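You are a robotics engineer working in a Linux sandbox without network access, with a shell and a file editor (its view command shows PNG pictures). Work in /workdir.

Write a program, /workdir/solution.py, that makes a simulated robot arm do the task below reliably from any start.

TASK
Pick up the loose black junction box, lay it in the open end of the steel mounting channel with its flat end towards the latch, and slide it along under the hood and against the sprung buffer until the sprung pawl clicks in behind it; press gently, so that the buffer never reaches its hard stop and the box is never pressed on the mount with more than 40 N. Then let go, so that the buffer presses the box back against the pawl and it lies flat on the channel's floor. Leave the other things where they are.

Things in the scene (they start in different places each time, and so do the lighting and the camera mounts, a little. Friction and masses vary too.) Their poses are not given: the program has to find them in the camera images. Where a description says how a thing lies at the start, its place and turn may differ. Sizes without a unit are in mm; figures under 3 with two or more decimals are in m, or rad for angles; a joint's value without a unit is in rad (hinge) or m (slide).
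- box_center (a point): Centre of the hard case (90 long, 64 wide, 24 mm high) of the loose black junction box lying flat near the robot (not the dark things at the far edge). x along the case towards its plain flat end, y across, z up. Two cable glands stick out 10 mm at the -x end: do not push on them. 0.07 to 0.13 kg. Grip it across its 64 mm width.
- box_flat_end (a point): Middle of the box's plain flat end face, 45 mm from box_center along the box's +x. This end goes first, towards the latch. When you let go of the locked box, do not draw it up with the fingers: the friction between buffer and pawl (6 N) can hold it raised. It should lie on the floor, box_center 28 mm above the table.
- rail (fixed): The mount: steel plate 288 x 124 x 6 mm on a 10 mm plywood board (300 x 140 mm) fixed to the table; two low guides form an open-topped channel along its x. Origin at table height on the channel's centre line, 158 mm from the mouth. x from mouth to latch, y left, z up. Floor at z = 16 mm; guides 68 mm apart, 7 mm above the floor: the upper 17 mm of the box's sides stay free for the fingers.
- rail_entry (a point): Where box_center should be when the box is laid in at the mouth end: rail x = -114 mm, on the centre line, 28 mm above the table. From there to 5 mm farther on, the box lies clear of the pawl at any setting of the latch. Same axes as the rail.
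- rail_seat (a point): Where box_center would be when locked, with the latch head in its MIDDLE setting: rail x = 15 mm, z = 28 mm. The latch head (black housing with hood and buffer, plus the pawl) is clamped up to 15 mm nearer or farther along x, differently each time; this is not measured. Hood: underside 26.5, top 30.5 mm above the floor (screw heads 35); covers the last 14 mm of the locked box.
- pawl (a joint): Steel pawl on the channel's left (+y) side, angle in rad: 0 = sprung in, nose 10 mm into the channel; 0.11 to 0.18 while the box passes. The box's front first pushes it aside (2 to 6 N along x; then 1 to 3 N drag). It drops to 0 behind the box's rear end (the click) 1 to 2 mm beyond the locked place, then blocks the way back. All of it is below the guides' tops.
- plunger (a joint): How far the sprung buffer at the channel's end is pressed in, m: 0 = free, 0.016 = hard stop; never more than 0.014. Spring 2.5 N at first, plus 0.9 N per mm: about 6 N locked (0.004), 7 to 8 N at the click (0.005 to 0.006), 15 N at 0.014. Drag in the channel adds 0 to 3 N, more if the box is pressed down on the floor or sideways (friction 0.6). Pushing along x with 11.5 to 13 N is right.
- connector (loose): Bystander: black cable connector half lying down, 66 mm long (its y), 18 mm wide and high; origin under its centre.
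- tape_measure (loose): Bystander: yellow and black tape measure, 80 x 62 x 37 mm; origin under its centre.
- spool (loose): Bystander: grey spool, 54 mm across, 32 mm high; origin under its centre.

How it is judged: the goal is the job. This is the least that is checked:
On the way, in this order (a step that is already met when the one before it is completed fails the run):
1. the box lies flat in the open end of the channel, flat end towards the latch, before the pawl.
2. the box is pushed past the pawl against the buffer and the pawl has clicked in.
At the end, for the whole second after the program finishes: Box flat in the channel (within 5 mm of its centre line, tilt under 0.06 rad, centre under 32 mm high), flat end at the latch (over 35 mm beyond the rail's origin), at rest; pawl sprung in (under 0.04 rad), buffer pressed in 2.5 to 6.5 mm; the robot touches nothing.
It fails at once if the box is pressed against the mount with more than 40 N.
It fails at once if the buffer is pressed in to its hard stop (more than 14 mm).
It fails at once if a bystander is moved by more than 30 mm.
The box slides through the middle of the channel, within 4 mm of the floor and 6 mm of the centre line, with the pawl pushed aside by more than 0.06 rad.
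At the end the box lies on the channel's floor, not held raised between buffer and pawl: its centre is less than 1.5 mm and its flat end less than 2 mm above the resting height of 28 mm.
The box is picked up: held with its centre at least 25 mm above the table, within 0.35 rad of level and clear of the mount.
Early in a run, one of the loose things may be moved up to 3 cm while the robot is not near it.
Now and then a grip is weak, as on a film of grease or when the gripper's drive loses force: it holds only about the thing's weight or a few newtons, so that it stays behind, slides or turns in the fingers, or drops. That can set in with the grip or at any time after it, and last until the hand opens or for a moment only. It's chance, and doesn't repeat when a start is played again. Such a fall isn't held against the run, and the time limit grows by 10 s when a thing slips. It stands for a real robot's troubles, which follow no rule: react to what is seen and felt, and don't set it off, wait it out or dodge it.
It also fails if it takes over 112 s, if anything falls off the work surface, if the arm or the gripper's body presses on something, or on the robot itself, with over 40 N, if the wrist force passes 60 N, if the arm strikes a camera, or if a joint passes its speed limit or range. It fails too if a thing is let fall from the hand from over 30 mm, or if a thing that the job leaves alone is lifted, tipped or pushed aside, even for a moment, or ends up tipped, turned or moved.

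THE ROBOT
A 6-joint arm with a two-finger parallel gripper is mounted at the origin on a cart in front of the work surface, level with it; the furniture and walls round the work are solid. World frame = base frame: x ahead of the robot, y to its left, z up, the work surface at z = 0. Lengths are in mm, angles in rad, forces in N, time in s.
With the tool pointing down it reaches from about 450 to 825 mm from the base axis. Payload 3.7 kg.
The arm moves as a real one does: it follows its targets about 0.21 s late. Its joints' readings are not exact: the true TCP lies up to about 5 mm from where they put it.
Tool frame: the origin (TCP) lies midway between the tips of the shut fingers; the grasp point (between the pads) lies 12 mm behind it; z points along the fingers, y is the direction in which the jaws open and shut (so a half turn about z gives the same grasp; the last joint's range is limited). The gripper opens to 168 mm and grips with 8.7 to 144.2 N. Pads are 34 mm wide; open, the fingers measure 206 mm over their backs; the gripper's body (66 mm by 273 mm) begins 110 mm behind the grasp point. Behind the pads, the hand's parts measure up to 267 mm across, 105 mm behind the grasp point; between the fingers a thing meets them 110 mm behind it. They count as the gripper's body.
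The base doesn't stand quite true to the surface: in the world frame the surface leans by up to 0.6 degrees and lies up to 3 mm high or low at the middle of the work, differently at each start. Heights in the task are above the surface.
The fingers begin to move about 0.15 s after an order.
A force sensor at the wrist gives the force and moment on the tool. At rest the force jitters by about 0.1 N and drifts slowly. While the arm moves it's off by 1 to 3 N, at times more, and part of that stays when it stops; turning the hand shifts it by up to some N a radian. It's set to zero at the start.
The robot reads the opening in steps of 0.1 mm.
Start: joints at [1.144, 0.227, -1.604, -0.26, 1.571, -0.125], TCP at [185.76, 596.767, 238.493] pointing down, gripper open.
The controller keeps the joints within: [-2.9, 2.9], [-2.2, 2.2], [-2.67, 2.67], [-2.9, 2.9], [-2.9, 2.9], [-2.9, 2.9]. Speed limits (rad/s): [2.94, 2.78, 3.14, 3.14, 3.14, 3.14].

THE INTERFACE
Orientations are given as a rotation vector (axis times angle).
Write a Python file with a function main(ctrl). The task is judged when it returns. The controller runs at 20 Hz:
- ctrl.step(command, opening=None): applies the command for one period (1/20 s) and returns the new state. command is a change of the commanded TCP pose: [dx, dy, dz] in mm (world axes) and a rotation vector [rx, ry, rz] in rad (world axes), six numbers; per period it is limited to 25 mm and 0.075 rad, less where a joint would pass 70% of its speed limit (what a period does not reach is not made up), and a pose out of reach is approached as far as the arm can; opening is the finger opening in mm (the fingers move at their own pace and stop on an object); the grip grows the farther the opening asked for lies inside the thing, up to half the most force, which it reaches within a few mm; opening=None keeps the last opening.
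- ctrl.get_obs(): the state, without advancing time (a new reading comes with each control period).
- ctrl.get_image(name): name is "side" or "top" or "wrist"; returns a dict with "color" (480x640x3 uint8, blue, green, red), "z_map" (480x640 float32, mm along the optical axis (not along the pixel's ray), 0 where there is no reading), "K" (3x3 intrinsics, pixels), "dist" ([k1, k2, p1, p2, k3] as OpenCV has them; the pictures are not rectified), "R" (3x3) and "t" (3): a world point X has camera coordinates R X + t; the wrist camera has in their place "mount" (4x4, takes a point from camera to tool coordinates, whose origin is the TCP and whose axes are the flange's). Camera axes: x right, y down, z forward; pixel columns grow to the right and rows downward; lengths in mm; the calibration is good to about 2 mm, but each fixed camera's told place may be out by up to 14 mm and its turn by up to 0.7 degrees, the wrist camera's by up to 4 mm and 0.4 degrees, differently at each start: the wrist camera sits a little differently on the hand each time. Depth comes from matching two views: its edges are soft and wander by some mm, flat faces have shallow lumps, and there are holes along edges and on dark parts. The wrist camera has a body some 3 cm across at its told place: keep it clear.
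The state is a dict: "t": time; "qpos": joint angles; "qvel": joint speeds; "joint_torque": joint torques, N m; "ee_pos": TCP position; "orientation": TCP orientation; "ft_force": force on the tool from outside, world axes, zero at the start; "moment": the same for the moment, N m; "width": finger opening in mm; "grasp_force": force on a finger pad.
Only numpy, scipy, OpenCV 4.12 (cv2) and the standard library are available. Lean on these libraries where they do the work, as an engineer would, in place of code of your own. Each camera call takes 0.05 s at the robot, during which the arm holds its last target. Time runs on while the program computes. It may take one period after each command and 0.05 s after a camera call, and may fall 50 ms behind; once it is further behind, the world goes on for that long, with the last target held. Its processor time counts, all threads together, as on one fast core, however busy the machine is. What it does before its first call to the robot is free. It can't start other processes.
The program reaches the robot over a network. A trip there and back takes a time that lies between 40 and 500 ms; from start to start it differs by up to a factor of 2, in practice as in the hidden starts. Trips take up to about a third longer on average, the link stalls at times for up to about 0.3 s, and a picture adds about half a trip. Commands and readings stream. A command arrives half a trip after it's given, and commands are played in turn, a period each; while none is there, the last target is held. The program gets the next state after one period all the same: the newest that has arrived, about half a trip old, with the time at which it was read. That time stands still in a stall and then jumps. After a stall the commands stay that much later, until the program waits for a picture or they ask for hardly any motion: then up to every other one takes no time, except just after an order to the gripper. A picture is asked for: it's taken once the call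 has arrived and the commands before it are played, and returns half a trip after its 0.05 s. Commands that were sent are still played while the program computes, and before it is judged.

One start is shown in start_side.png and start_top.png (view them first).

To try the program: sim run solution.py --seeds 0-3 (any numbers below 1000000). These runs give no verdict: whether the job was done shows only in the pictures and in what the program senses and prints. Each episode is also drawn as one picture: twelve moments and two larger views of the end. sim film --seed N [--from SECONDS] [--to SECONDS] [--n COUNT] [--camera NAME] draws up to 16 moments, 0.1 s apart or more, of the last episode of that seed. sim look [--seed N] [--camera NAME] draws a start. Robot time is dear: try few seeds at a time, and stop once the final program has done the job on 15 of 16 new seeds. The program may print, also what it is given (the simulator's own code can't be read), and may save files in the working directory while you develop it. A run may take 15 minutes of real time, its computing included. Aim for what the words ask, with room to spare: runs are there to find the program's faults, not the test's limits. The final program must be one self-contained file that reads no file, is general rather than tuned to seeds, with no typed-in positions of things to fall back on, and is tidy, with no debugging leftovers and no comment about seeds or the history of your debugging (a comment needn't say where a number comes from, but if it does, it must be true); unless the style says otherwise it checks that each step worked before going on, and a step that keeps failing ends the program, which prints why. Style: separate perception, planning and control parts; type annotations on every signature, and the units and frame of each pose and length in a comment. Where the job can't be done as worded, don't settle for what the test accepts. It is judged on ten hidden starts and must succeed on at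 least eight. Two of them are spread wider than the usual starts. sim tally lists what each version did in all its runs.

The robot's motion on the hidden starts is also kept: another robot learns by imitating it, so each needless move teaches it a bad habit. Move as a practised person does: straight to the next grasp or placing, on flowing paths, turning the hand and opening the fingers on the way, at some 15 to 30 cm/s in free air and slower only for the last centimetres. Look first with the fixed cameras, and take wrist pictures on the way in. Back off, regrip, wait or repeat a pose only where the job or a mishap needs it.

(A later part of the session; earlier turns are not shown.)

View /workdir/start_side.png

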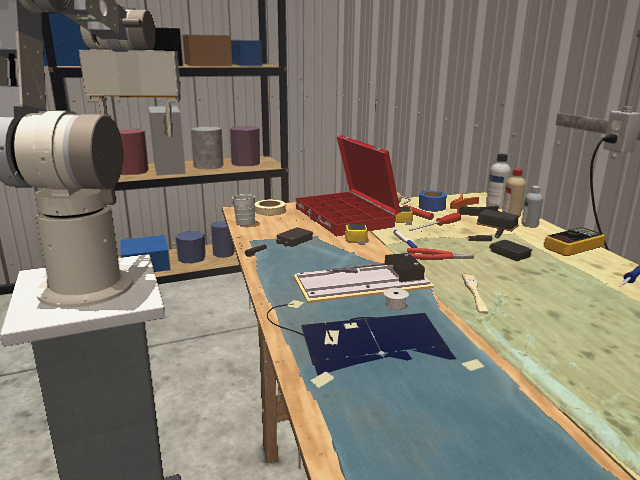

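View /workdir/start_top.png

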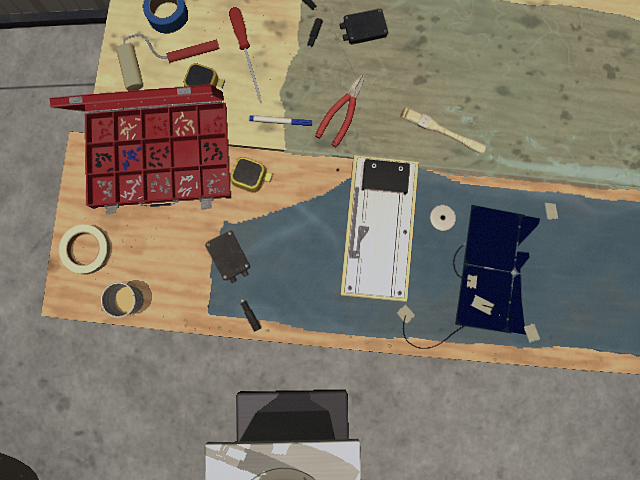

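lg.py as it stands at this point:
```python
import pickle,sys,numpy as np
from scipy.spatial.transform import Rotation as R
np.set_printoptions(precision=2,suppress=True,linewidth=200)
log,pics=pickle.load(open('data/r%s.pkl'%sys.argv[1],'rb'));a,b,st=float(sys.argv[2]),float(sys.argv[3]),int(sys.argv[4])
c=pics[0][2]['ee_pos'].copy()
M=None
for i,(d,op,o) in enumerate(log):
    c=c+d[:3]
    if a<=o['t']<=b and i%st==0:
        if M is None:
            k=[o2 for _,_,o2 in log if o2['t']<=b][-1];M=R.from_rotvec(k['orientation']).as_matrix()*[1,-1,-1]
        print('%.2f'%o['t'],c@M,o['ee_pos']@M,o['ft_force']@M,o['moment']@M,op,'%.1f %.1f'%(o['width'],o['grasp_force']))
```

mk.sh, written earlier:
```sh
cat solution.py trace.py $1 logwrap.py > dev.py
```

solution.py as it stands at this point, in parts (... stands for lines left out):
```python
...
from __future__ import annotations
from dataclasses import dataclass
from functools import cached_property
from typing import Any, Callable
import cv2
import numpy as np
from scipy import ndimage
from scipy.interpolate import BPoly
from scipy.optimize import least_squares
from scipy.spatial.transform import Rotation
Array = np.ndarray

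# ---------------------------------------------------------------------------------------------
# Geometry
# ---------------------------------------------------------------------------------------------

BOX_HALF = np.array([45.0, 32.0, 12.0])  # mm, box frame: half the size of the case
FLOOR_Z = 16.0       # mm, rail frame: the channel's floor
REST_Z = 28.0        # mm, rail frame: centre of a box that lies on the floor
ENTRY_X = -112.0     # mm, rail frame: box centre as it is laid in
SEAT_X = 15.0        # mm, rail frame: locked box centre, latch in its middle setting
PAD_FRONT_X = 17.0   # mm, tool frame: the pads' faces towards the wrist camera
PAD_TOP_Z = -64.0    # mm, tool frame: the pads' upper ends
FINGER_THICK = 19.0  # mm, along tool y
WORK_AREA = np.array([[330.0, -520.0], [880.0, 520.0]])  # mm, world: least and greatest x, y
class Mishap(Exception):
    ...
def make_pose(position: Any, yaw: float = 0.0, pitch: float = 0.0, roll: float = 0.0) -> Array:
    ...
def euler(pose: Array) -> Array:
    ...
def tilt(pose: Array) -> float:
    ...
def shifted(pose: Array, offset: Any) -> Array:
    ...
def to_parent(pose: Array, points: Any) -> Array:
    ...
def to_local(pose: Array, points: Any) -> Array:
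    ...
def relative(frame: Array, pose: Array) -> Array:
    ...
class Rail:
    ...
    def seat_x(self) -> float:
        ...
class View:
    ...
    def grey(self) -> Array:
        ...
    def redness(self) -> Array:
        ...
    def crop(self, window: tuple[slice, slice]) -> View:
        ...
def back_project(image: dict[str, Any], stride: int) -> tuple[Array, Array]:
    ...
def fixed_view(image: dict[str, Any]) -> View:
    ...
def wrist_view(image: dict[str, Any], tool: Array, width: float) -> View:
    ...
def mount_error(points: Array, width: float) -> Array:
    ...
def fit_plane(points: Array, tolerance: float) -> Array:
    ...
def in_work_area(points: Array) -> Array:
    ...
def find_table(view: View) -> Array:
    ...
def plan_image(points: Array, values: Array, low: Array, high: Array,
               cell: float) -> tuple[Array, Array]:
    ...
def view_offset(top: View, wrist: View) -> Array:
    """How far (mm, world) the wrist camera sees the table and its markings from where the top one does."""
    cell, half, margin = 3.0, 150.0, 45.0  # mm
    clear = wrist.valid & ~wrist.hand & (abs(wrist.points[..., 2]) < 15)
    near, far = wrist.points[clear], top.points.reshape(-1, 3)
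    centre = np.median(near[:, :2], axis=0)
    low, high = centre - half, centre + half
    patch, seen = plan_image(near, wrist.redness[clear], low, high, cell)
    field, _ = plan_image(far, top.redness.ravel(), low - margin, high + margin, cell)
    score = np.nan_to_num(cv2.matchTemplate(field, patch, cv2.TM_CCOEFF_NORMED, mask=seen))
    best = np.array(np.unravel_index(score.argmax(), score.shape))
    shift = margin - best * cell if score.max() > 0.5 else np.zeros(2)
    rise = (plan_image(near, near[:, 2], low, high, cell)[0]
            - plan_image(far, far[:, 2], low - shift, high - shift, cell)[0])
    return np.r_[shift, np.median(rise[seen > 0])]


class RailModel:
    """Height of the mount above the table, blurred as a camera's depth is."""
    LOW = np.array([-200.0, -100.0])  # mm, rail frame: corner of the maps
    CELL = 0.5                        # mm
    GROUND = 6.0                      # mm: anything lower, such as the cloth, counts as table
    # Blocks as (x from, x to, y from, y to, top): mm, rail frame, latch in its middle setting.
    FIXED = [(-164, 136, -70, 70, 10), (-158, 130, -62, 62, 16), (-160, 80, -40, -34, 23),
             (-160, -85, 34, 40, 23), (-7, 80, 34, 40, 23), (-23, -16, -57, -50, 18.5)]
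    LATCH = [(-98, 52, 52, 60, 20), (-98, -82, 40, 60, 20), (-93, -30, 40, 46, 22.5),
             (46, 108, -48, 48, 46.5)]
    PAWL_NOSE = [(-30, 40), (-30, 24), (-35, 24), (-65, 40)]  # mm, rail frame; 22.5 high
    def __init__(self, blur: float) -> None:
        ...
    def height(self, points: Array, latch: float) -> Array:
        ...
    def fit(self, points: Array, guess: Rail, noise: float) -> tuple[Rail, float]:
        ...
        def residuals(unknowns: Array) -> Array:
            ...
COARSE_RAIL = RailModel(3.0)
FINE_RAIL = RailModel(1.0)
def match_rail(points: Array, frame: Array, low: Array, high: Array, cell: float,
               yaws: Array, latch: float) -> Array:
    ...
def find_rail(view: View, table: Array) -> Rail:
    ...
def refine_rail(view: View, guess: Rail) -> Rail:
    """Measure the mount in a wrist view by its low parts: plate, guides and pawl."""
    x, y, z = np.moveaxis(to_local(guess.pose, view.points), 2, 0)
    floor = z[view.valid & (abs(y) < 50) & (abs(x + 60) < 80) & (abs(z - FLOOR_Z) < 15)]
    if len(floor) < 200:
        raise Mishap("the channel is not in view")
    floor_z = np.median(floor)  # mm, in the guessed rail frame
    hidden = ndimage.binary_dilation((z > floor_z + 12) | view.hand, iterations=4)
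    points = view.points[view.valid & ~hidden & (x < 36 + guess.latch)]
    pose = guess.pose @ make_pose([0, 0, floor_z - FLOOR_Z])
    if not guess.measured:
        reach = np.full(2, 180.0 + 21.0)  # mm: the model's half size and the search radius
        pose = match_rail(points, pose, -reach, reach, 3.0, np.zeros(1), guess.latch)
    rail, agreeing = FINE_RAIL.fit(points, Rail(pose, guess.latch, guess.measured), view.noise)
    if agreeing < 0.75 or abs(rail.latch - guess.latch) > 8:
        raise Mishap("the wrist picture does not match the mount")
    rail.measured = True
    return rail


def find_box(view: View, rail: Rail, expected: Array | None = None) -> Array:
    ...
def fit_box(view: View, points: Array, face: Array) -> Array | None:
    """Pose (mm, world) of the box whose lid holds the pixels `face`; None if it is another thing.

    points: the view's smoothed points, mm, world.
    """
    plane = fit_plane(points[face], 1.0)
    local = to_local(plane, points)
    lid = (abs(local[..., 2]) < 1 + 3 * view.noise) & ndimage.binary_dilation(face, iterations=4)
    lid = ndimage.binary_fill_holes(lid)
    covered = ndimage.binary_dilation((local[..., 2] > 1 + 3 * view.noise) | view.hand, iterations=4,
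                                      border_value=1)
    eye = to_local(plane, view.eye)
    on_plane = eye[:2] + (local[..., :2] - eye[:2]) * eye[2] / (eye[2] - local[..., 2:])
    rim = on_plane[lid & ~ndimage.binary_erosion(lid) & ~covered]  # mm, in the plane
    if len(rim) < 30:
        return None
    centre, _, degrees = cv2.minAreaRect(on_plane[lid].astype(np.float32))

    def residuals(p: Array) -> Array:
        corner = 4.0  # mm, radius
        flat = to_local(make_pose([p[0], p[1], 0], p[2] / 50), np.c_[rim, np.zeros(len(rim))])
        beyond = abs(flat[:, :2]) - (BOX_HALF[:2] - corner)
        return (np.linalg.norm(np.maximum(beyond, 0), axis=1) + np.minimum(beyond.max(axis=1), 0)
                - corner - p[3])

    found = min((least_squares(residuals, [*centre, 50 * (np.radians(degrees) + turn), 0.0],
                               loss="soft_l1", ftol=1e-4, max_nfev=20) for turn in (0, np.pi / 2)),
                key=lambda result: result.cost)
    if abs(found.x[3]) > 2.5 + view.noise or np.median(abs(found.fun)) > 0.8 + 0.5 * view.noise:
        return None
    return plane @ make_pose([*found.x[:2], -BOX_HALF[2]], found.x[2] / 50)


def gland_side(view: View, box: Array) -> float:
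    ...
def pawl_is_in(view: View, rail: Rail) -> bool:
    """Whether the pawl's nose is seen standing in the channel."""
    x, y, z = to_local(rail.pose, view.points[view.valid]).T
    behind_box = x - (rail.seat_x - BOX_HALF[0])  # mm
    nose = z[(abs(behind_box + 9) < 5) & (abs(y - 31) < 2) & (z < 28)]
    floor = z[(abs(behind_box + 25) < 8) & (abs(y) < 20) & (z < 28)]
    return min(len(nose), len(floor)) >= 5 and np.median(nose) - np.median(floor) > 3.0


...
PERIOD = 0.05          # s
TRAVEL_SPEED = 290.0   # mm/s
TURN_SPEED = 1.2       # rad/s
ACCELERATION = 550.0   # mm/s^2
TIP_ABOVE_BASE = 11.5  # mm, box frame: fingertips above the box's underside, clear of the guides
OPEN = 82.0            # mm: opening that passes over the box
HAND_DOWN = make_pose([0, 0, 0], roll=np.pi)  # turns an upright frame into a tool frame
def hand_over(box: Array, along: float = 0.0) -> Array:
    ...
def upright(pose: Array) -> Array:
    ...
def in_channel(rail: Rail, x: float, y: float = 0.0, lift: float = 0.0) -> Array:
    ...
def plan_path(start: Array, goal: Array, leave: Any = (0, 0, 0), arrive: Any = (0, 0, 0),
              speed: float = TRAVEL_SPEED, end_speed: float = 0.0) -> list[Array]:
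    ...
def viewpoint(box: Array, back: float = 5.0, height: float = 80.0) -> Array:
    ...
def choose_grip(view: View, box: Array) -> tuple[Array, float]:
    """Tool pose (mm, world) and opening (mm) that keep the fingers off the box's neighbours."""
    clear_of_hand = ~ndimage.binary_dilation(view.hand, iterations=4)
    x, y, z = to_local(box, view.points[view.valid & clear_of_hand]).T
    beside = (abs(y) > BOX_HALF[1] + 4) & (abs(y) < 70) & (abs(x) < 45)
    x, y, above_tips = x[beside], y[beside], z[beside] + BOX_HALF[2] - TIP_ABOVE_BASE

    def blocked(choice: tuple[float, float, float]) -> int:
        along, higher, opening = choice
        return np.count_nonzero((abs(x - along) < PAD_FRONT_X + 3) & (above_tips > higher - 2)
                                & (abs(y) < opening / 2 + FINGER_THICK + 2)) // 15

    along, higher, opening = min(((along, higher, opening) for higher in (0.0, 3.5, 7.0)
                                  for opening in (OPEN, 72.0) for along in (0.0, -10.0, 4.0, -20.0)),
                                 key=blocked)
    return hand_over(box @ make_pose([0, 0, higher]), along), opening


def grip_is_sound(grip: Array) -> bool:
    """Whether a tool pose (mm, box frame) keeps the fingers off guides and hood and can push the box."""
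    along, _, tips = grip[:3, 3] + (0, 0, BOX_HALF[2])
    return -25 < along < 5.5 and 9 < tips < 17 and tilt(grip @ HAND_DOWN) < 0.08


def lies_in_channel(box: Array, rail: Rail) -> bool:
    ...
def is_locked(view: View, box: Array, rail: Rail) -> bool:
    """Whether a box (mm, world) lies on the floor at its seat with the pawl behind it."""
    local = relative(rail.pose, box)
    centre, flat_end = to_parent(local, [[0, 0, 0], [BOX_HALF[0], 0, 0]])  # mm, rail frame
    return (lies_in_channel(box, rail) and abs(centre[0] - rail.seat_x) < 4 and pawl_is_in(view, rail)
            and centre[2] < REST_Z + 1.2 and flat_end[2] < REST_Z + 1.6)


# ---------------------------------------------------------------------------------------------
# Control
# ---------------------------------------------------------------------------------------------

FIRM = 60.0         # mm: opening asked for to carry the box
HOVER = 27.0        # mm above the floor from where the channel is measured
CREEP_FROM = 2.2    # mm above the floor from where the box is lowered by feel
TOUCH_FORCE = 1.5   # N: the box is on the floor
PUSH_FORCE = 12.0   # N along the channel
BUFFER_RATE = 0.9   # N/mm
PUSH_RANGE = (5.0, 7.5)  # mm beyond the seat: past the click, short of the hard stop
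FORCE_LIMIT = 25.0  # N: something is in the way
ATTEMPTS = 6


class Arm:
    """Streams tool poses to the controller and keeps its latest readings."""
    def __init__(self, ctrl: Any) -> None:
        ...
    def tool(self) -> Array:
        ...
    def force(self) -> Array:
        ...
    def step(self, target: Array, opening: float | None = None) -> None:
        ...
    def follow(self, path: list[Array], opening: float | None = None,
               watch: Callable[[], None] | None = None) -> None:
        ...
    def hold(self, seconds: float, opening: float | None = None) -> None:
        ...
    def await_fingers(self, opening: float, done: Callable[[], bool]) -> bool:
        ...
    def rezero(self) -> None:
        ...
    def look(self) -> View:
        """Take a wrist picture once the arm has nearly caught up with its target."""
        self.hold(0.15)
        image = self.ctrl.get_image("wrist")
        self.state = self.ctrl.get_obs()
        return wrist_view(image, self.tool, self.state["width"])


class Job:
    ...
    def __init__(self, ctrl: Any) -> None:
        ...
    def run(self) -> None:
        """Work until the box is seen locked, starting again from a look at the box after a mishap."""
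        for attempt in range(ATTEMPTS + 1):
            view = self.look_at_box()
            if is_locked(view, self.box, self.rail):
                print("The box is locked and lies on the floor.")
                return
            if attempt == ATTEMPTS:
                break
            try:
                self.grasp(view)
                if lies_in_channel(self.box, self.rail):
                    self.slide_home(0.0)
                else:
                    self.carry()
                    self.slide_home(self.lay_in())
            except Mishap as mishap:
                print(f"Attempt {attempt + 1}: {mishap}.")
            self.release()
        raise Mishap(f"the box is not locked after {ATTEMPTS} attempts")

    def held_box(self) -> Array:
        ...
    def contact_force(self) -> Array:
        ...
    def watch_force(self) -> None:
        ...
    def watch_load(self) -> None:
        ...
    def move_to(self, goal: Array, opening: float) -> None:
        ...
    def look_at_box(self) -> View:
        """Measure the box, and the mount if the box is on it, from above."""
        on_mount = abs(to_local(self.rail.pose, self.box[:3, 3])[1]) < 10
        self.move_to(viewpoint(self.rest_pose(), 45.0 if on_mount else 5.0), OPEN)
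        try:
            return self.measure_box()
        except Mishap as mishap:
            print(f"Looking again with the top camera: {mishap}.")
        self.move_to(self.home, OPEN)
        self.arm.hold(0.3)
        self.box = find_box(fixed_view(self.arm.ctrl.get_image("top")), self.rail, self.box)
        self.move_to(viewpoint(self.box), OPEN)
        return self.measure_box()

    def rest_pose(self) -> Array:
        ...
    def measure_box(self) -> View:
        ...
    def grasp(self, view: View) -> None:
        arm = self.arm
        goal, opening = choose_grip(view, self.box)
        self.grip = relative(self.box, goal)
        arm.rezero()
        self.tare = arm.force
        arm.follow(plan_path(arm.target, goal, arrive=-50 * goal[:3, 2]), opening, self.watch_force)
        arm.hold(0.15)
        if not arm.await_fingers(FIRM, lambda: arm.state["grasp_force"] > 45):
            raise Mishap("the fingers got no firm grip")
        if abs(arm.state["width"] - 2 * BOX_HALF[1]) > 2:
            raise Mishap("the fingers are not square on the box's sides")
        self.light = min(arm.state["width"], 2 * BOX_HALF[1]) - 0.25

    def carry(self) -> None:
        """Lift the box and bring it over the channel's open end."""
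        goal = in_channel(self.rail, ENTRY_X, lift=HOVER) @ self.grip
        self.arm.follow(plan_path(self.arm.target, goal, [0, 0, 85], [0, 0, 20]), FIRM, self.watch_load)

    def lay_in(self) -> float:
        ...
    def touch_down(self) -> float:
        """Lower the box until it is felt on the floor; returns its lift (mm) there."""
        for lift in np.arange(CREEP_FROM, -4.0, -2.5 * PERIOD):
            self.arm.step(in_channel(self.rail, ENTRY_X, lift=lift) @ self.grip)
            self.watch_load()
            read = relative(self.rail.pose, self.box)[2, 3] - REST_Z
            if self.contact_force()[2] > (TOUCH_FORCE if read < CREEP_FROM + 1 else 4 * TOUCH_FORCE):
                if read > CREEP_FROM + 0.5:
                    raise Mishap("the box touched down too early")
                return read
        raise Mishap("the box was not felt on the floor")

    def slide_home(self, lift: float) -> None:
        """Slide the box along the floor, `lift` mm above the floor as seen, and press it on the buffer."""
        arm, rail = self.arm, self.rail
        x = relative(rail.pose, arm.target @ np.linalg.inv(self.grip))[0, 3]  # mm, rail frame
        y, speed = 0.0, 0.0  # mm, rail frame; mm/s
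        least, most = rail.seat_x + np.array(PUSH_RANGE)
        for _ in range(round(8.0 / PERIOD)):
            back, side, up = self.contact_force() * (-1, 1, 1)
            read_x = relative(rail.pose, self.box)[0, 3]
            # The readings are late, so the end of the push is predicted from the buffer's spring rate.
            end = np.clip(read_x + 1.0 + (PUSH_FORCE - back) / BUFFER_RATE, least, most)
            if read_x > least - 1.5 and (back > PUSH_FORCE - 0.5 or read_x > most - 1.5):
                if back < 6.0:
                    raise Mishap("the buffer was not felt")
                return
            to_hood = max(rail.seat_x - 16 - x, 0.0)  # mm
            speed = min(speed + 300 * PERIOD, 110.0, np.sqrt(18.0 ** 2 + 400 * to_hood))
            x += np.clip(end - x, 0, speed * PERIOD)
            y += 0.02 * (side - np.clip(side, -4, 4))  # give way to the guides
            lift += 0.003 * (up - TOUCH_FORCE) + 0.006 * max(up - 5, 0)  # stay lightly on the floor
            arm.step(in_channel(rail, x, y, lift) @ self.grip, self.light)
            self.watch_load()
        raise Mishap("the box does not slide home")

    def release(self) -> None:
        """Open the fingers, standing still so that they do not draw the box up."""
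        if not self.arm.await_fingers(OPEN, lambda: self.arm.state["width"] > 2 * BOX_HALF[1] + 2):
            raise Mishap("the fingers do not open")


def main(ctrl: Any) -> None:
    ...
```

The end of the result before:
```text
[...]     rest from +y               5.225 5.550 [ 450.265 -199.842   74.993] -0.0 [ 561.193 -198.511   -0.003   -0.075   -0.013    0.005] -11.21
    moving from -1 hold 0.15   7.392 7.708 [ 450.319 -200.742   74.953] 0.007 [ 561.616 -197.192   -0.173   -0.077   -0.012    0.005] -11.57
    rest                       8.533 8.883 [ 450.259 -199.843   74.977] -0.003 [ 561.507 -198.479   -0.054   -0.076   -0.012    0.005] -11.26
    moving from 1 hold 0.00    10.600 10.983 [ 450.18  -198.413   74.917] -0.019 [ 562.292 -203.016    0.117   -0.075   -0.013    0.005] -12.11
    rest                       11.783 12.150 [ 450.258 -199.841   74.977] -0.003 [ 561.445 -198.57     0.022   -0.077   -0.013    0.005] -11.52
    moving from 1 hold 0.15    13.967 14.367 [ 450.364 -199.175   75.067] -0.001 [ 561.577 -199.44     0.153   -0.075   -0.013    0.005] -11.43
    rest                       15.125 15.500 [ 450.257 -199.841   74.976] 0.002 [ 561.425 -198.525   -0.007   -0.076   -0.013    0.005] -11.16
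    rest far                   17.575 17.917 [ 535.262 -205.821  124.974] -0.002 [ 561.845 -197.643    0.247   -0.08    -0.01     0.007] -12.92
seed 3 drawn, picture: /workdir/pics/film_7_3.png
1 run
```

```bash
cd /workdir; python3 - <<'E'
s=open('solution.py').read()
def rep(a,b):
    global s
    assert s.count(a)==1,(a,s.count(a)); s=s.replace(a,b)
rep("(-98, 52, 52, 60, 20)","(-98, 52, 53, 60, 20)")
rep("(46, 108, -48, 48, 46.5)","(44, 108, -49, 49, 46.5)")
rep("(x < 36 + guess.latch)","(x < 34 + guess.latch)")
rep("FLOOR_Z = 16.0 ","LID_Z = 12.5         # mm, box frame: the lid as the depth camera sees it\nFLOOR_Z = 16.0 ")
rep("make_pose([*found.x[:2], -BOX_HALF[2]]","make_pose([*found.x[:2], -LID_Z]")
a=s.index("    behind_box = x -");b=s.index("# ------",a)
s=s[:a]+'''    behind_box = rail.seat_x - BOX_HALF[0] - x  # mm
    strip = (abs(behind_box - 14) < 5) & (z < FLOOR_Z + 12)
    raised = y[strip & (z > FLOOR_Z + 4) & (abs(y - 34) < 12)]
    floor = y[strip & (z < FLOOR_Z + 3) & (abs(y - 30) < 8)]
    if min(len(raised), len(floor)) < 5:
        return False
    ramp_y = np.percentile(np.r_[raised, floor], 100 * len(floor) / (len(floor) + len(raised)))  # mm
    return bool(ramp_y < 33.5)  # about 30 mm when sprung in, over 36 mm when pushed aside


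'''+s[b:]
rep("(0.0, -10.0, 4.0, -20.0)","(0.0, -10.0, -20.0)")
rep("-25 < along < 5.5","-25 < along < 3.5")
rep("abs(centre[0] - rail.seat_x) < 4 and","abs(centre[0] - rail.seat_x) < 6 and")
rep("centre[2] < REST_Z + 1.2 and flat_end[2] < REST_Z + 1.6","centre[2] < REST_Z + 1.1 and flat_end[2] < REST_Z + 1.6")
rep('''        """Take a wrist picture once the arm has nearly caught up with its target."""
        self.hold(0.15)''','''        """Take a wrist picture once the arm has settled, as a picture is older than the readings."""
        self.hold(0.3)''')
rep("[0, 0, 85], [0, 0, 20])","[0, 0, 80], [0, 0, 30])")
rep("CREEP_FROM = 2.2 ","CREEP_FROM = 1.6 ")
rep("TOUCH_FORCE = 1.5   # N: the box is on the floor","CREEP_SPEED = 1.8   # mm/s\nTOUCH_FORCE = 2.5   # N: the box is on the floor\nGLIDE_FORCE = 1.0   # N on the floor while sliding")
rep("-4.0, -2.5 * PERIOD)","-4.0, -CREEP_SPEED * PERIOD)")
rep('''            if self.contact_force()[2] > (TOUCH_FORCE if read < CREEP_FROM + 1 else 4 * TOUCH_FORCE):
                if read > CREEP_FROM + 0.5:
                    raise Mishap("the box touched down too early")
                return read
''','''            up = self.contact_force()[2]
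            if read < CREEP_FROM + 0.5 and up > TOUCH_FORCE:
                return read
            if up > 3 * TOUCH_FORCE:
                raise Mishap("the box touched down too early")
''')
a=s.index("        for _ in range(round(8.0");b=s.index("    def release")
s=s[:a]+'''        waited = 0.0  # s at the end of the push
        while waited < 1.0:
            back, side, up = self.contact_force() * (-1, 1, 1)
            read_x = relative(rail.pose, self.box)[0, 3]
            if back > PUSH_FORCE - 0.5 and x >= least and read_x > rail.seat_x + 2.5:
                return
            # The readings are late, so the end of the push is predicted from the buffer's spring rate.
            end = np.clip(read_x + 1.0 + (PUSH_FORCE - back) / BUFFER_RATE, least, most)
            waited += PERIOD * (x >= end)
            to_hood = max(rail.seat_x - 17 - x, 0.0)  # mm
            pace = np.sqrt(20.0 ** 2 + 400 * to_hood) if x < rail.seat_x else 9.0  # mm/s
            speed = min(speed + 300 * PERIOD, 110.0, pace)
            x = max(x, min(x + speed * PERIOD, end))
            y += 0.02 * (side - np.clip(side, -4, 4))  # give way to the guides
            lift += 0.003 * (up - GLIDE_FORCE) + 0.006 * max(up - 4, 0)  # stay lightly on the floor
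            arm.step(in_channel(rail, x, y, lift) @ self.grip, self.light)
            self.watch_load()
        if -self.contact_force()[0] < 6.0:
            raise Mishap("the buffer was not felt")

'''+s[b:]
rep("self.slide_home(self.lay_in())","self.slide_home(self.lay_in() + 0.15)")
open('solution.py','w').write(s)
E
cat >> trace.py <<'E'
_pi=pawl_is_in
def pawl_is_in(view,rail):
    x, y, z = to_local(rail.pose, view.points[view.valid]).T
    strip = (abs(rail.seat_x-45-x - 14) < 5) & (z < FLOOR_Z + 12)
    raised = y[strip & (z > FLOOR_Z + 4) & (abs(y - 34) < 12)];floor = y[strip & (z < FLOOR_Z + 3) & (abs(y - 30) < 8)]
    print('pawl',len(raised),len(floor),len(raised) and len(floor) and np.percentile(np.r_[raised, floor], 100 * len(floor) / (len(floor) + len(raised))))
    return _pi(view,rail)
E
sh mk.sh; sim run dev.py --seeds 3,5,6,7
```

```text
seed 3: ran (17.94 s, 0.64 s of it while the program computed)
  peaks (forces smoothed over 0.04 s; joint_speed as a share of its limit): {'wrist_N': 14.95, 'joint_speed': 0.2}
  printed:
     0.00 __init__    box [-84.034 341.157  11.276   0.015  -0.027   0.011] seat 1.9 F [0. 0. 0.] g 0 w 168.0 rail [ 562.302 -207.99     2.1     -0.067   -0.001   -0.007] grip [ 0.   0.  -0.5  0.   0.  -0. ]
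     4.06 measure_box box [-60.873 333.386  12.45    0.041  -0.009   0.017] seat 1.9 F [ 0.1 -0.5  0. ] g 0 w 82.1 rail [ 565.302 -195.99     2.177   -0.067   -0.001   -0.007] grip [ 0.   0.  -0.5  0.   0.  -0. ]
     5.87 grasp       box [-60.873 333.386  12.45    0.041  -0.009   0.017] seat 1.9 F [ 0.3 -0.8  1.6] g 72 w 63.7 
     7.92 carry       box [-108.254   21.59    67.239   -0.001   -0.001   -0.   ] seat 1.9 F [-0.4 -0.8 -0.5] g 72 w 63.7 
    10.48 lay_in      box [-112.424   -0.249   27.719   -0.001    0.001    0.   ] seat 3.8 F [-0.8  0.2  3.8] g 21 w 63.9 rail [ 561.596 -199.065    0.133   -0.075   -0.014    0.006] grip [-0.685 -0.419 -0.298  0.002 -0.    -0.001]
    14.38 slide_home  box [ 9.825 -0.158 27.823 -0.001  0.003  0.001] seat 3.8 F [-10.   -0.    5.9] g 21 w 63.9 
    16.49 measure_box box [ 1.212  0.435 28.125 -0.016 -0.005 -0.   ] seat 3.8 F [ 0.  -0.2  1.1] g 0 w 82.1 rail [ 561.604 -199.063   -0.391   -0.075   -0.01     0.007] grip [-0.685 -0.419 -0.298  0.002 -0.    -0.001]
    pawl 77 20 28.841654790686754
    The box is locked and lies on the floor.
    log 71590
seed 5: ran (18.12 s, 0.78 s of it while the program computed)
  peaks (forces smoothed over 0.04 s; joint_speed as a share of its limit): {'wrist_N': 14.43, 'joint_speed': 0.24}
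  printed:
     0.00 __init__    box [-190.886  304.644   14.529   -0.147    0.02    -0.018] seat 5.5 F [0. 0. 0.] g 0 w 168.0 rail [ 581.707 -153.863  -10.495   -0.204    0.001    0.004] grip [ 0.   0.  -0.5  0.   0.  -0. ]
     4.17 measure_box box [-185.958  304.817   13.92    -0.175   -0.002    0.009] seat 5.5 F [ 0.7 -0.4  0.2] g 0 w 82.1 rail [ 581.707 -153.863    0.127   -0.204    0.001    0.004] grip [ 0.   0.  -0.5  0.   0.  -0. ]
     5.90 grasp       box [-185.958  304.817   13.92    -0.175   -0.002    0.009] seat 5.5 F [-1.4 -0.9  4.7] g 72 w 63.7 
     7.90 carry       box [-118.029   23.547   67.808   -0.005   -0.       0.001] seat 5.5 F [ 1.2  0.1 -1. ] g 72 w 63.7 
    10.63 lay_in      box [-112.04    -0.351   27.701   -0.001    0.      -0.   ] seat 1.8 F [-0.9  0.2  3.2] g 22 w 63.9 rail [ 585.241 -156.146    1.551   -0.199   -0.005    0.009] grip [-0.468  0.068  0.075  0.002 -0.003  0.001]
    14.47 slide_home  box [ 8.445 -0.096 28.128 -0.001  0.002  0.001] seat 1.8 F [-9.9  0.1  4.9] g 22 w 63.9 
    16.65 measure_box box [ 0.683  0.506 28.336 -0.019 -0.008  0.003] seat 1.8 F [-0.2 -0.   0.9] g 0 w 82.1 rail [ 585.245 -156.141    0.888   -0.199   -0.002    0.009] grip [-0.468  0.068  0.075  0.002 -0.003  0.001]
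    pawl 67 28 31.178868939854365
    The box is locked and lies on the floor.
    log 60960
seed 6: ran (18.53 s, 0.59 s of it while the program computed)
  peaks (forces smoothed over 0.04 s; joint_speed as a share of its limit): {'wrist_N': 13.45, 'joint_speed': 0.2}
  printed:
     0.00 __init__    box [-74.818 227.437  12.746   0.478   0.044   0.002] seat 29.2 F [0. 0. 0.] g 0 w 168.0 rail [ 568.406 -158.541    3.807   -0.143    0.005   -0.007] grip [ 0.   0.  -0.5  0.   0.  -0. ]
     4.34 measure_box box [-69.255 229.396  11.89    0.435  -0.004   0.011] seat 29.2 F [ 0.5 -0.3  0.1] g 0 w 82.1 rail [ 571.406 -155.541    6.104   -0.143    0.005   -0.007] grip [ 0.   0.  -0.5  0.   0.  -0. ]
     6.18 grasp       box [-69.255 229.396  11.89    0.435  -0.004   0.011] seat 29.2 F [-1.4 -0.4  5.8] g 72 w 63.7 
     7.94 carry       box [-106.691   24.1     69.985    0.014   -0.002    0.001] seat 29.2 F [ 0.5 -1.5 -0.1] g 72 w 63.7 
    10.70 lay_in      box [-112.154   -0.338   27.55    -0.001    0.       0.   ] seat 29.9 F [-0.6 -0.1  2.6] g 21 w 63.9 rail [ 567.61  -155.999    5.344   -0.159    0.003    0.003] grip [-0.513 -0.463 -1.312  0.002 -0.001 -0.001]
    14.59 slide_home  box [36.137 -0.243 28.055 -0.001  0.003  0.   ] seat 29.9 F [-10.5  -0.7   3.9] g 21 w 63.9 
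    17.03 measure_box box [28.409  0.443 28.238 -0.026 -0.003  0.01 ] seat 29.9 F [ 0.  -0.3  0.1] g 0 w 82.1 rail [ 567.609 -155.999    5.226   -0.159    0.006    0.004] grip [-0.513 -0.463 -1.312  0.002 -0.001 -0.001]
    pawl 77 27 30.029862807351538
    The box is locked and lies on the floor.
    log 99705
seed 7: ran (18.95 s, 0.76 s of it while the program computed)
  peaks (forces smoothed over 0.04 s; joint_speed as a share of its limit): {'wrist_N': 15.28, 'joint_speed': 0.19}
  printed:
     0.00 __init__    box [-118.765  326.554   10.526    0.815    0.023    0.041] seat 11.7 F [0. 0. 0.] g 0 w 168.0 rail [ 585.993 -119.354    0.122   -0.203   -0.013    0.014] grip [ 0.   0.  -0.5  0.   0.  -0. ]
     4.22 measure_box box [-118.815  332.431   12.158    0.769    0.01     0.001] seat 11.7 F [ 0.  -0.5  0. ] g 0 w 82.1 rail [ 588.993 -122.354    2.659   -0.203   -0.013    0.014] grip [ 0.   0.  -0.5  0.   0.  -0. ]
     6.03 grasp       box [-118.815  332.431   12.158    0.769    0.01     0.001] seat 11.7 F [-0.8 -1.   4.1] g 72 w 63.7 
     8.07 carry       box [-111.488   30.241   69.712    0.013   -0.002   -0.   ] seat 11.7 F [-0.9 -0.4  0.1] g 72 w 63.7 
    11.18 lay_in      box [-112.016   -0.27    27.542   -0.       0.      -0.   ] seat 9.7 F [-0.5  0.2  2.8] g 21 w 63.9 rail [ 585.509 -121.729    3.837   -0.215   -0.005    0.009] grip [-0.974 -0.247 -0.776 -0.001 -0.001 -0.001]
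    15.07 slide_home  box [16.237 -0.408 28.3   -0.001  0.003 -0.001] seat 9.7 F [-10.7  -2.3   5.4] g 21 w 63.9 
    17.46 measure_box box [ 8.197 -0.492 28.111 -0.02  -0.004  0.001] seat 9.7 F [ 0.1 -0.3  0.7] g 0 w 82.1 rail [ 585.507 -121.731    4.142   -0.215   -0.003    0.01 ] grip [-0.974 -0.247 -0.776 -0.001 -0.001 -0.001]
    pawl 73 37 31.640649449788178
    The box is locked and lies on the floor.
    log 89486
seed 3 drawn, picture: /workdir/pics/film_11_3.png
seed 5 drawn, picture: /workdir/pics/film_11_5.png
seed 6 drawn, picture: /workdir/pics/film_11_6.png
seed 7 drawn, picture: /workdir/pics/film_11_7.png
4 run
```

```bash
cd /workdir; python3 lg.py 99705 12.4 15.2 2 | cut -c1-110
cat > inj.py <<'E'

MODE=open('mode.txt').read().split()
_st=Arm.step; _I={'n':0,'lo':-1,'hi':-1,'op':None,'used':False,'last':None}
def _step(self,t,opening=None):
    _I['n']+=1
    if opening is not None: _I['last']=opening
    if _I['last'] and _I['last']>70 and _I['lo']>0: _I['hi']=-1
    _st(self,t,_I['op'] if _I['lo']<=_I['n']<_I['hi'] else _I['last'])
Arm.step=_step
def _arm(name,after,dur,op):
    f=getattr(Job,name)
    def g(self,*a):
        if not _I['used']: _I.update(used=True,lo=_I['n']+after,hi=_I['n']+after+dur,op=op)
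        return f(self,*a)
    setattr(Job,name,g)
if MODE[0]=='short':
    _sl=Job.slide_home
    def _s(self,l):
        global PUSH_RANGE
        keep=PUSH_RANGE
        if not _I['used']: PUSH_RANGE=(0.,0.)
        _I['used']=True
        try: _sl(self,l)
        finally:
            PUSH_RANGE=keep
            v=self.arm.look();b=find_box(v,self.rail,self.box);print('pushed: in hand',_sh(relative(self.arm.tool@HAND_DOWN,b)),'rail',_sh(relative(self.rail.pose,b)),self.contact_force())
    Job.slide_home=_s
else: _arm(MODE[0],int(MODE[1]),int(MODE[2]),float(MODE[3]))
E
sh mk.sh inj.py; echo short > mode.txt; sim run dev.py --seeds 6
```

```text
12.41 [602.37 -65.73  35.21] [582.84 -65.85  35.02] [-1.86 -0.79  8.55] [ 0.21  0.72 -0.01] 63.406000000000006
12.51 [604.37 -65.74  35.31] [589.77 -65.81  35.04] [-1.24 -0.68  8.28] [0.22 0.74 0.02] 63.406000000000006 63
12.54 [606.37 -65.74  35.42] [591.61 -65.8   35.05] [-1.41 -0.99  8.89] [0.22 0.73 0.03] 63.406000000000006 63
12.70 [608.37 -65.74  35.54] [597.25 -65.77  35.08] [-2.04 -1.02  6.59] [0.14 0.68 0.04] 63.406000000000006 63
12.81 [610.37 -65.74  35.61] [599.69 -65.76  35.09] [-1.72 -0.87  5.09] [0.09 0.58 0.04] 63.406000000000006 63
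12.90 [612.37 -65.75  35.65] [601.55 -65.75  35.1 ] [-1.53 -0.76  3.95] [0.04 0.51 0.03] 63.406000000000006 63
12.99 [614.37 -65.75  35.67] [603.25 -65.72  35.12] [-0.65 -1.99  0.91] [-0.31  0.28  0.08] 63.406000000000006
13.11 [615.27 -65.75  35.66] [605.45 -65.7   35.24] [-0.16 -2.3  -0.65] [-0.47  0.11  0.1 ] 63.406000000000006
13.20 [616.17 -65.75  35.66] [607.41 -65.69  35.54] [-0.13 -1.78 -1.  ] [-0.43  0.12  0.09] 63.406000000000006
13.30 [617.07 -65.75  35.65] [609.58 -65.68  35.85] [-0.11 -2.57 -0.97] [-0.45  0.11  0.1 ] 63.406000000000006
13.41 [617.97 -65.75  35.64] [611.78 -65.66  36.  ] [-3.11 -2.21  0.11] [-0.4   0.87  0.09] 63.406000000000006
13.50 [618.87 -65.75  35.64] [613.2  -65.65  35.86] [-4.88 -2.21  0.73] [-0.44  1.24  0.09] 63.406000000000006
13.60 [619.77 -65.75  35.64] [614.38 -65.63  35.79] [-4.87 -2.33  1.33] [-0.54  1.36  0.08] 63.406000000000006
13.69 [620.67 -65.76  35.65] [615.28 -65.63  35.79] [-5.64 -2.55  1.48] [-0.52  1.58  0.08] 63.406000000000006
13.79 [621.54 -65.76  35.66] [616.18 -65.63  35.78] [-6.33 -2.49  2.3 ] [-0.48  1.79  0.07] 63.406000000000006
13.90 [621.54 -65.76  35.67] [617.15 -65.58  35.76] [-7.15 -1.62  2.99] [-0.25  1.94 -0.06] 63.406000000000006
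13.97 [621.54 -65.76  35.68] [617.74 -65.57  35.75] [-7.63 -1.87  2.76] [-0.32  2.09 -0.07] 63.406000000000006
14.11 [621.54 -65.76  35.69] [618.87 -65.55  35.63] [-8.91 -1.48  3.23] [-0.25  2.36 -0.08] 63.406000000000006
14.19 [621.54 -65.76  35.71] [619.55 -65.54  35.57] [-9.22 -1.27  3.78] [-0.25  2.5  -0.07] 63.406000000000006
14.29 [621.54 -65.76  35.73] [620.23 -65.53  35.52] [-9.75 -1.41  3.73] [-0.25  2.65 -0.08] 63.406000000000006
14.38 [621.54 -65.76  35.75] [620.46 -65.52  35.43] [-10.03  -1.52   3.98] [-0.27  2.7  -0.08] 63.406000000000
14.47 [621.54 -65.76  35.77] [620.58 -65.52  35.45] [-10.06  -1.37   3.68] [-0.25  2.76 -0.08] 63.406000000000
14.55 [621.54 -65.76  35.79] [620.6  -65.52  35.45] [-10.19  -1.46   3.54] [-0.26  2.76 -0.08] 63.406000000000
14.59 [621.54 -65.76  35.81] [620.61 -65.51  35.46] [-10.04  -1.33   3.55] [-0.26  2.77 -0.08] 63.406000000000
14.59 [621.54 -65.76  35.82] [620.61 -65.51  35.46] [-10.04  -1.33   3.55] [-0.26  2.77 -0.08] 63.406000000000
14.89 [621.54 -65.76  35.82] [620.61 -65.52  35.46] [-10.22  -1.45   3.54] [-0.27  2.77 -0.07] 82.0 63.9 21.4
14.98 [621.54 -65.76  35.82] [620.61 -65.52  35.46] [-10.13  -1.52   3.51] [-0.26  2.77 -0.08] 82.0 63.9 21.4
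15.06 [621.54 -65.76  35.82] [620.61 -65.52  35.46] [-10.1   -1.52   3.55] [-0.26  2.75 -0.07] 82.0 63.9 21.4
15.14 [621.54 -65.76  35.82] [620.6  -65.51  35.46] [-10.02  -1.48   3.77] [-0.28  2.77 -0.08] 82.0 63.9 21.4
seed 6: ran (24.33 s, 0.62 s of it while the program computed)
  peaks (forces smoothed over 0.04 s; joint_speed as a share of its limit): {'wrist_N': 17.57, 'joint_speed': 0.2}
  printed:
     0.00 __init__    box [-74.818 227.437  12.746   0.478   0.044   0.002] seat 29.2 F [0. 0. 0.] g 0 w 168.0 rail [ 568.406 -158.541    3.807   -0.143    0.005   -0.007] grip [ 0.   0.  -0.5  0.   0.  -0. ]
     4.30 measure_box box [-69.253 229.342  11.931   0.433  -0.002   0.012] seat 29.2 F [ 0.3 -0.3  0.2] g 0 w 82.1 rail [ 571.406 -155.541    6.103   -0.143    0.005   -0.007] grip [ 0.   0.  -0.5  0.   0.  -0. ]
     6.08 grasp       box [-69.253 229.342  11.931   0.433  -0.002   0.012] seat 29.2 F [-1.  -0.4  4.8] g 72 w 63.7 
     7.88 carry       box [-106.692   24.044   69.974    0.014   -0.002    0.001] seat 29.2 F [ 0.1 -1.1  0.5] g 72 w 63.7 
    10.66 lay_in      box [-112.14    -0.308   27.658   -0.001    0.       0.   ] seat 30.1 F [-0.5  0.   2.8] g 21 w 63.9 rail [ 567.571 -156.252    5.479   -0.159    0.003    0.003] grip [-0.638 -0.121 -1.43   0.002  0.001  0.001]
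    13.96 slide_home  box [29.464 -0.374 28.238 -0.001  0.002 -0.   ] seat 30.1 F [-4.7 -2.2 -0.4] g 21 w 63.9 
    pushed: in hand [-0.567  0.212  1.45   0.006  0.001 -0.001] rail [28.276 -0.286 28.259  0.008  0.003  0.   ] [-4.625 -2.104 -0.053]
    Attempt 1: the buffer was not felt.
    16.89 measure_box box [26.299 -0.541 28.081  0.011 -0.006  0.   ] seat 30.1 F [ 0.1 -0.1  0.7] g 0 w 82.1 rail [ 567.57  -156.251    5.317   -0.159    0.006    0.004] grip [-0.638 -0.121 -1.43   0.002  0.001  0.001]
    pawl 62 39 33.51998556321513
    18.75 grasp       box [26.299 -0.541 28.081  0.011 -0.006  0.   ] seat 30.1 F [-0.7 -0.3  1.9] g 72 w 63.7 
    19.73 slide_home  box [33.499 -0.391 29.556  0.002 -0.002 -0.001] seat 30.1 F [-11.9   0.   11.8] g 23 w 63.9 
    pushed: in hand [ 0.384 -0.151 -1.227 -0.016  0.     0.002] rail [35.151 -0.538 27.848 -0.014 -0.001  0.001] [-11.59   -0.104   8.464]
    22.83 measure_box box [28.431  0.655 27.929 -0.03  -0.001 -0.   ] seat 30.1 F [ 0.   0.4 -0.3] g 0 w 82.1 rail [ 567.571 -156.252    5.475   -0.159    0.006    0.004] grip [ 0.   0.  -0.5 -0.   0.  -0. ]
    pawl 78 25 29.536353912561985
    The box is locked and lies on the floor.
    log 99705
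seed 6 drawn, picture: /workdir/pics/film_12_6.png
1 run
```

```bash
cd /workdir; python3 lg.py 99705 16.3 20.6 2 | cut -c1-130
```

```text
16.38 [568.77 -65.66 115.14] [584.21 -64.98 112.59] [ 0.35 -0.75  1.08] [-0.03 -0.    0.03] 82.0 82.1 0.0
16.46 [568.77 -65.66 115.14] [578.85 -65.09 114.44] [ 0.37 -0.56  0.62] [-0.05  0.01  0.03] 82.0 82.1 0.0
16.98 [569.29 -65.66 114.78] [568.85 -65.37 115.12] [ 0.54 -0.89 -0.01] [-0.05 -0.04  0.04] 82.0 82.1 0.0
17.05 [573.26 -65.71 111.63] [568.84 -65.39 115.27] [ 0.46 -0.96  0.11] [-0.05 -0.04  0.03] 82.0 82.1 0.0
17.20 [580.7  -65.79 104.75] [568.84 -65.43 115.51] [ 0.52 -0.83  0.06] [-0.04 -0.04  0.04] 82.0 82.1 0.0
17.31 [590.68 -65.89  93.31] [568.83 -65.45 115.58] [ 0.51 -0.74  0.15] [-0.04 -0.04  0.04] 82.0 82.1 0.0
17.36 [599.68 -65.98  79.53] [568.83 -65.45 115.59] [ 0.39 -0.76  0.13] [-0.04 -0.04  0.02] 82.0 82.1 0.0
17.51 [605.51 -66.03  66.89] [568.83 -65.46 115.27] [ 0.06 -0.34  0.02] [-0.02  0.06  0.03] 82.0 82.1 0.0
17.60 [608.85 -66.06  55.99] [571.36 -66.03 114.15] [-0.48 -1.1   0.86] [-0.05  0.07  0.03] 82.0 82.1 0.0
17.67 [610.47 -66.06  47.28] [575.23 -66.49 111.88] [-0.68 -0.6   0.5 ] [-0.05  0.05  0.03] 82.0 82.1 0.0
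17.81 [611.09 -66.06  40.98] [586.22 -66.75  99.95] [ 0.39 -0.65  1.08] [-0.04 -0.02  0.03] 82.0 82.1 0.0
17.89 [611.25 -66.06  37.2 ] [592.92 -66.7   89.4 ] [ 1.94 -1.18  1.21] [-0.04 -0.08  0.03] 82.0 82.1 0.0
18.01 [611.26 -66.06  35.91] [600.34 -66.52  73.54] [ 1.08 -0.93 -0.23] [-0.04 -0.1   0.02] 82.0 82.1 0.0
18.10 [611.26 -66.06  35.91] [604.35 -66.44  62.34] [ 1.33 -1.67 -0.59] [-0.04 -0.09  0.03] 82.0 82.1 0.0
18.21 [611.26 -66.06  35.91] [607.35 -66.37  51.54] [ 0.83 -0.93 -0.68] [-0.05 -0.08  0.03] 60.0 82.1 0.0
18.29 [611.26 -66.06  35.91] [608.88 -66.23  45.61] [ 0.9  -0.85 -0.53] [-0.05 -0.06  0.02] 60.0 82.1 0.0
18.40 [611.26 -66.06  35.91] [610.21 -66.11  40.73] [ 0.95 -0.89  0.  ] [-0.05 -0.05  0.03] 60.0 82.1 0.0
18.51 [611.26 -66.06  35.91] [611.03 -66.06  38.41] [ 0.45 -0.51  0.07] [-0.06 -0.04  0.03] 60.0 82.1 0.0
18.61 [611.26 -66.06  35.91] [611.49 -66.06  37.77] [ 0.6  -0.64  0.08] [-0.06 -0.04  0.02] 60.0 79.4 0.0
18.71 [611.26 -66.06  35.91] [611.73 -66.05  37.6 ] [ 0.72 -0.8   0.36] [-0.06 -0.04  0.03] 60.0 66.3 0.0
18.80 [612.01 -65.52  35.83] [611.85 -65.92  37.48] [-1.61 -0.22  4.62] [-0.03  0.63 -0.16] 63.406000000000006 63.7 72.0
18.88 [614.01 -65.52  35.86] [611.89 -65.92  37.41] [-2.01  0.11  6.39] [ 0.14  0.81 -0.15] 63.406000000000006 63.7 72.0
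19.01 [616.01 -65.52  35.93] [611.92 -65.92  37.38] [-2.67  0.7   7.34] [ 0.23  1.01 -0.16] 63.406000000000006 63.7 72.0
19.09 [616.91 -65.53  36.  ] [611.92 -65.92  37.38] [-3.01 -0.26  6.83] [-0.    1.1  -0.14] 63.406000000000006 63.7 72.0
19.18 [617.81 -65.53  36.06] [612.16 -65.94  37.32] [-5.05 -1.36  5.88] [-0.24  1.57  0.18] 63.406000000000006 63.7 60.3
19.29 [618.71 -65.53  36.11] [613.44 -65.79  37.29] [-6.36 -1.63  7.  ] [-0.2   1.84  0.24] 63.406000000000006 63.9 23.2
19.36 [619.61 -65.53  36.18] [614.54 -65.74  37.28] [-7.21 -1.82  8.82] [-0.15  2.17  0.25] 63.406000000000006 63.9 23.2
19.50 [620.12 -65.53  36.3 ] [616.49 -65.63  37.28] [-9.36 -0.99 10.9 ] [-0.02  2.72  0.12] 63.406000000000006 63.9 23.3
19.60 [620.12 -65.53  36.44] [617.44 -65.62  37.28] [-10.21  -1.09  11.71] [0.04 2.99 0.14] 63.406000000000006 63.9 23.3
19.68 [620.12 -65.53  36.6 ] [618.15 -65.62  37.28] [-10.98  -0.7   11.76] [0.06 3.19 0.16] 63.406000000000006 63.9 23.3
19.81 [620.12 -65.53  36.68] [619.18 -65.62  37.28] [-11.94  -0.72  12.02] [0.07 3.48 0.16] 63.406000000000006 63.9 23.3
19.90 [620.12 -65.53  36.68] [619.69 -65.62  37.29] [-12.62  -0.65  12.05] [0.08 3.6  0.16] 63.406000000000006 63.9 23.2
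19.99 [620.12 -65.53  36.68] [619.85 -65.62  37.29] [-12.55  -0.63  11.17] [0.05 3.59 0.16] 63.406000000000006 63.9 23.2
```

```bash
cd /workdir; python3 - <<'E'
s=open('solution.py').read()
def rep(a,b):
    global s
    assert s.count(a)==1,(a,s.count(a)); s=s.replace(a,b)
rep("PUSH_RANGE = (5.0, 7.5)  # mm beyond the seat: past the click, short of the hard stop","CLICK_FORCE = 8.0   # N: the least with which the box is past the click\nPUSH_RANGE = (5.5, 9.0)  # mm of hand travel beyond the seat: past the click, short of the hard stop")
rep("[0] < 6.0:","[0] < CLICK_FORCE:")
rep("(0.0, -10.0, -20.0)","(-2.0, -12.0, -21.0)")
rep("-25 < along < 3.5","-25 < along < 2.5")
rep("ramp_y < 33.5)  # about 30 mm when sprung in, over 36 mm when pushed aside","ramp_y < 33.5)  # about 30 mm when sprung in")
rep("        arm.hold(0.15)\n","        arm.hold(0.2)\n")
rep('''        for attempt in range(ATTEMPTS + 1):
            view = self.look_at_box()
            if is_locked(''','''        pushed = False
        for attempt in range(ATTEMPTS + 1):
            view = self.look_at_box()
            if pushed and is_locked(''')
rep('''                    self.slide_home(0.0)
''','''                    self.slide_home(relative(self.box, self.held_box())[2, 3])
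''')
rep('''            except Mishap as mishap:
                print(f"Attempt''','''                pushed = True
            except Mishap as mishap:
                pushed = False
                print(f"Attempt''')
open('solution.py','w').write(s)
E
sh mk.sh inj.py
run(){ echo "$1" > mode.txt; echo "== $1"; sim run dev.py --seeds $2 | cut -c1-150; }
run "carry 0 12 68" 8; run "carry 22 5 70" 9; run "slide_home 8 200 64.5" 10
```

```text
== carry 0 12 68
seed 8: ran (23.53 s, 0.58 s of it while the program computed)
  peaks (forces smoothed over 0.04 s; joint_speed as a share of its limit): {'wrist_N': 16.03, 'joint_speed': 0.29}
  printed:
     0.00 __init__    box [-80.688 213.041  11.94   -0.4    -0.      0.008] seat 27.8 F [0. 0. 0.] g 0 w 168.0 rail [557.64  -91.639   2.882   0.006  
     4.14 measure_box box [-65.154 216.802  11.305  -0.349  -0.006   0.001] seat 27.8 F [-0.3  1.5 -0.1] g 0 w 82.1 rail [560.64  -85.639   1.592   0.
     6.03 grasp       box [-65.154 216.802  11.305  -0.349  -0.006   0.001] seat 27.8 F [ 0.2 -0.9  1.6] g 72 w 63.7 
     7.12 carry       box [-76.487 156.723  65.427  -0.21   -0.007   0.002] seat 27.8 F [0.1 0.5 0.8] g 0 w 60.7 
    Attempt 1: the box slipped out of the fingers.
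     9.56 measure_box box [-65.079 213.852  11.925  -0.326  -0.008  -0.003] seat 27.8 F [-0.4 -0.1  0.1] g 0 w 82.1 rail [560.64  -85.639   1.592   0.
    11.77 grasp       box [-65.079 213.852  11.925  -0.326  -0.008  -0.003] seat 27.8 F [-0.1 -0.4  2. ] g 72 w 63.7 
    13.46 carry       box [-103.911   34.018   72.891   -0.025   -0.003   -0.002] seat 27.8 F [-0.3 -0.9 -0.4] g 72 w 63.7 
    16.22 lay_in      box [-112.25    -0.398   27.586   -0.001    0.001    0.   ] seat 26.7 F [-0.6  0.1  2.6] g 21 w 63.9 rail [559.245 -88.974   2.9
    19.84 slide_home  box [32.69   0.082 28.023 -0.001  0.003  0.001] seat 26.7 F [-11.6   4.2   6.1] g 21 w 63.9 
    22.04 measure_box box [24.027 -0.02  28.284 -0.004 -0.005  0.008] seat 26.7 F [-0.2 -0.2  0.6] g 0 w 82.1 rail [559.246 -88.978   2.285   0.002   
    pawl 74 24 28.85009180062416
    The box is locked and lies on the floor.
    log 69707
seed 8 drawn, picture: /workdir/pics/film_13_8.png
1 run
== carry 22 5 70
seed 9: ran (22.19 s, 0.52 s of it while the program computed)
  peaks (forces smoothed over 0.04 s; joint_speed as a share of its limit): {'wrist_N': 17.08, 'joint_speed': 0.31}
  printed:
     0.00 __init__    box [-132.371  254.235    9.763   -0.389    0.019   -0.045] seat 24.6 F [0. 0. 0.] g 0 w 168.0 rail [599.039 -90.458  -0.174   0
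     3.95 measure_box box [-112.373  259.69    10.865   -0.415   -0.008    0.002] seat 24.6 F [-0.6 -0.5 -0.2] g 0 w 82.1 rail [587.039 -96.458   2.08
     5.70 grasp       box [-112.373  259.69    10.865   -0.415   -0.008    0.002] seat 24.6 F [-0.8 -0.4  4.6] g 72 w 63.7 
     6.39 carry       box [-114.36   256.299   19.544   -0.391   -0.003   -0.002] seat 24.6 F [-0.8  1.6 -1.5] g 0 w 61.9 
    Attempt 1: the box slipped out of the fingers.
     8.68 measure_box box [-115.48   254.515   10.851   -0.387   -0.006   -0.001] seat 24.6 F [-0.2 -0.2  0. ] g 0 w 82.1 rail [587.039 -96.458   2.08
    10.47 grasp       box [-115.48   254.515   10.851   -0.387   -0.006   -0.001] seat 24.6 F [-2.2 -0.   5.6] g 72 w 63.7 
    12.27 carry       box [-112.765   27.153   69.985   -0.014   -0.001   -0.001] seat 24.6 F [ 0.6 -1.4 -0.8] g 72 w 63.7 
    14.83 lay_in      box [-112.574   -0.164   27.662   -0.       0.001    0.   ] seat 22.3 F [-1.   0.1  3.5] g 21 w 63.9 rail [ 587.222 -100.121    
    18.57 slide_home  box [29.631 -0.056 27.639 -0.001  0.003  0.001] seat 22.3 F [-11.5  -1.3   6.6] g 21 w 63.9 
    20.69 measure_box box [21.054 -0.059 28.297 -0.019 -0.009  0.001] seat 22.3 F [ 0.2 -0.2  0.8] g 0 w 82.1 rail [ 587.225 -100.126    2.019    0.00
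    pawl 69 34 30.682807071011123
    The box is locked and lies on the floor.
    log 56593
seed 9 drawn, picture: /workdir/pics/film_14_9.png
1 run
== slide_home 8 200 64.5
seed 10: ran (24.75 s, 0.65 s of it while the program computed)
  peaks (forces smoothed over 0.04 s; joint_speed as a share of its limit): {'wrist_N': 16.11, 'joint_speed': 0.21}
  printed:
     0.00 __init__    box [-174.972  220.232   10.89     0.218    0.043    0.004] seat 16.5 F [0. 0. 0.] g 0 w 168.0 rail [ 553.106 -125.533   -2.737 
     3.91 measure_box box [-173.134  221.233   10.86     0.166   -0.008   -0.006] seat 16.5 F [0.3 0.2 0.1] g 0 w 82.1 rail [ 556.106 -131.533    0.76
     5.79 grasp       box [-173.134  221.233   10.86     0.166   -0.008   -0.006] seat 16.5 F [-0.6 -0.3 -0.4] g 72 w 63.7 
     7.49 carry       box [-120.363   28.106   69.614    0.005    0.001    0.   ] seat 16.5 F [-0.4 -0.5 -0.7] g 72 w 63.7 
     9.93 lay_in      box [-112.392   -0.5     27.693   -0.001    0.001   -0.   ] seat 15.4 F [-0.6  0.   3.5] g 22 w 63.9 rail [ 556.772 -133.504    
    14.00 slide_home  box [23.829 -0.442 27.805 -0.001  0.002  0.   ] seat 15.4 F [0.2 0.  1.1] g 0 w 64.5 
    Attempt 1: the buffer was not felt.
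    16.10 measure_box box [-92.098   0.403  28.001   0.007  -0.001  -0.   ] seat 15.4 F [ 0.3 -0.3  1. ] g 0 w 82.1 rail [ 556.772 -133.5      3.751  
    18.04 grasp       box [-92.098   0.403  28.001   0.007  -0.001  -0.   ] seat 15.4 F [-2.2 -1.3  5.6] g 72 w 63.7 
    21.13 slide_home  box [21.393  0.023 29.539 -0.     0.    -0.   ] seat 15.4 F [-11.7  -1.7   6.7] g 22 w 63.9 
    23.30 measure_box box [12.259  1.942 28.056 -0.056 -0.005  0.001] seat 15.4 F [ 0.  0. -0.] g 0 w 82.1 rail [ 556.772 -133.5      3.801   -0.249  
    pawl 77 12 28.080548824375935
    The box is locked and lies on the floor.
    log 71833
seed 10 drawn, picture: /workdir/pics/film_15_10.png
1 run
```

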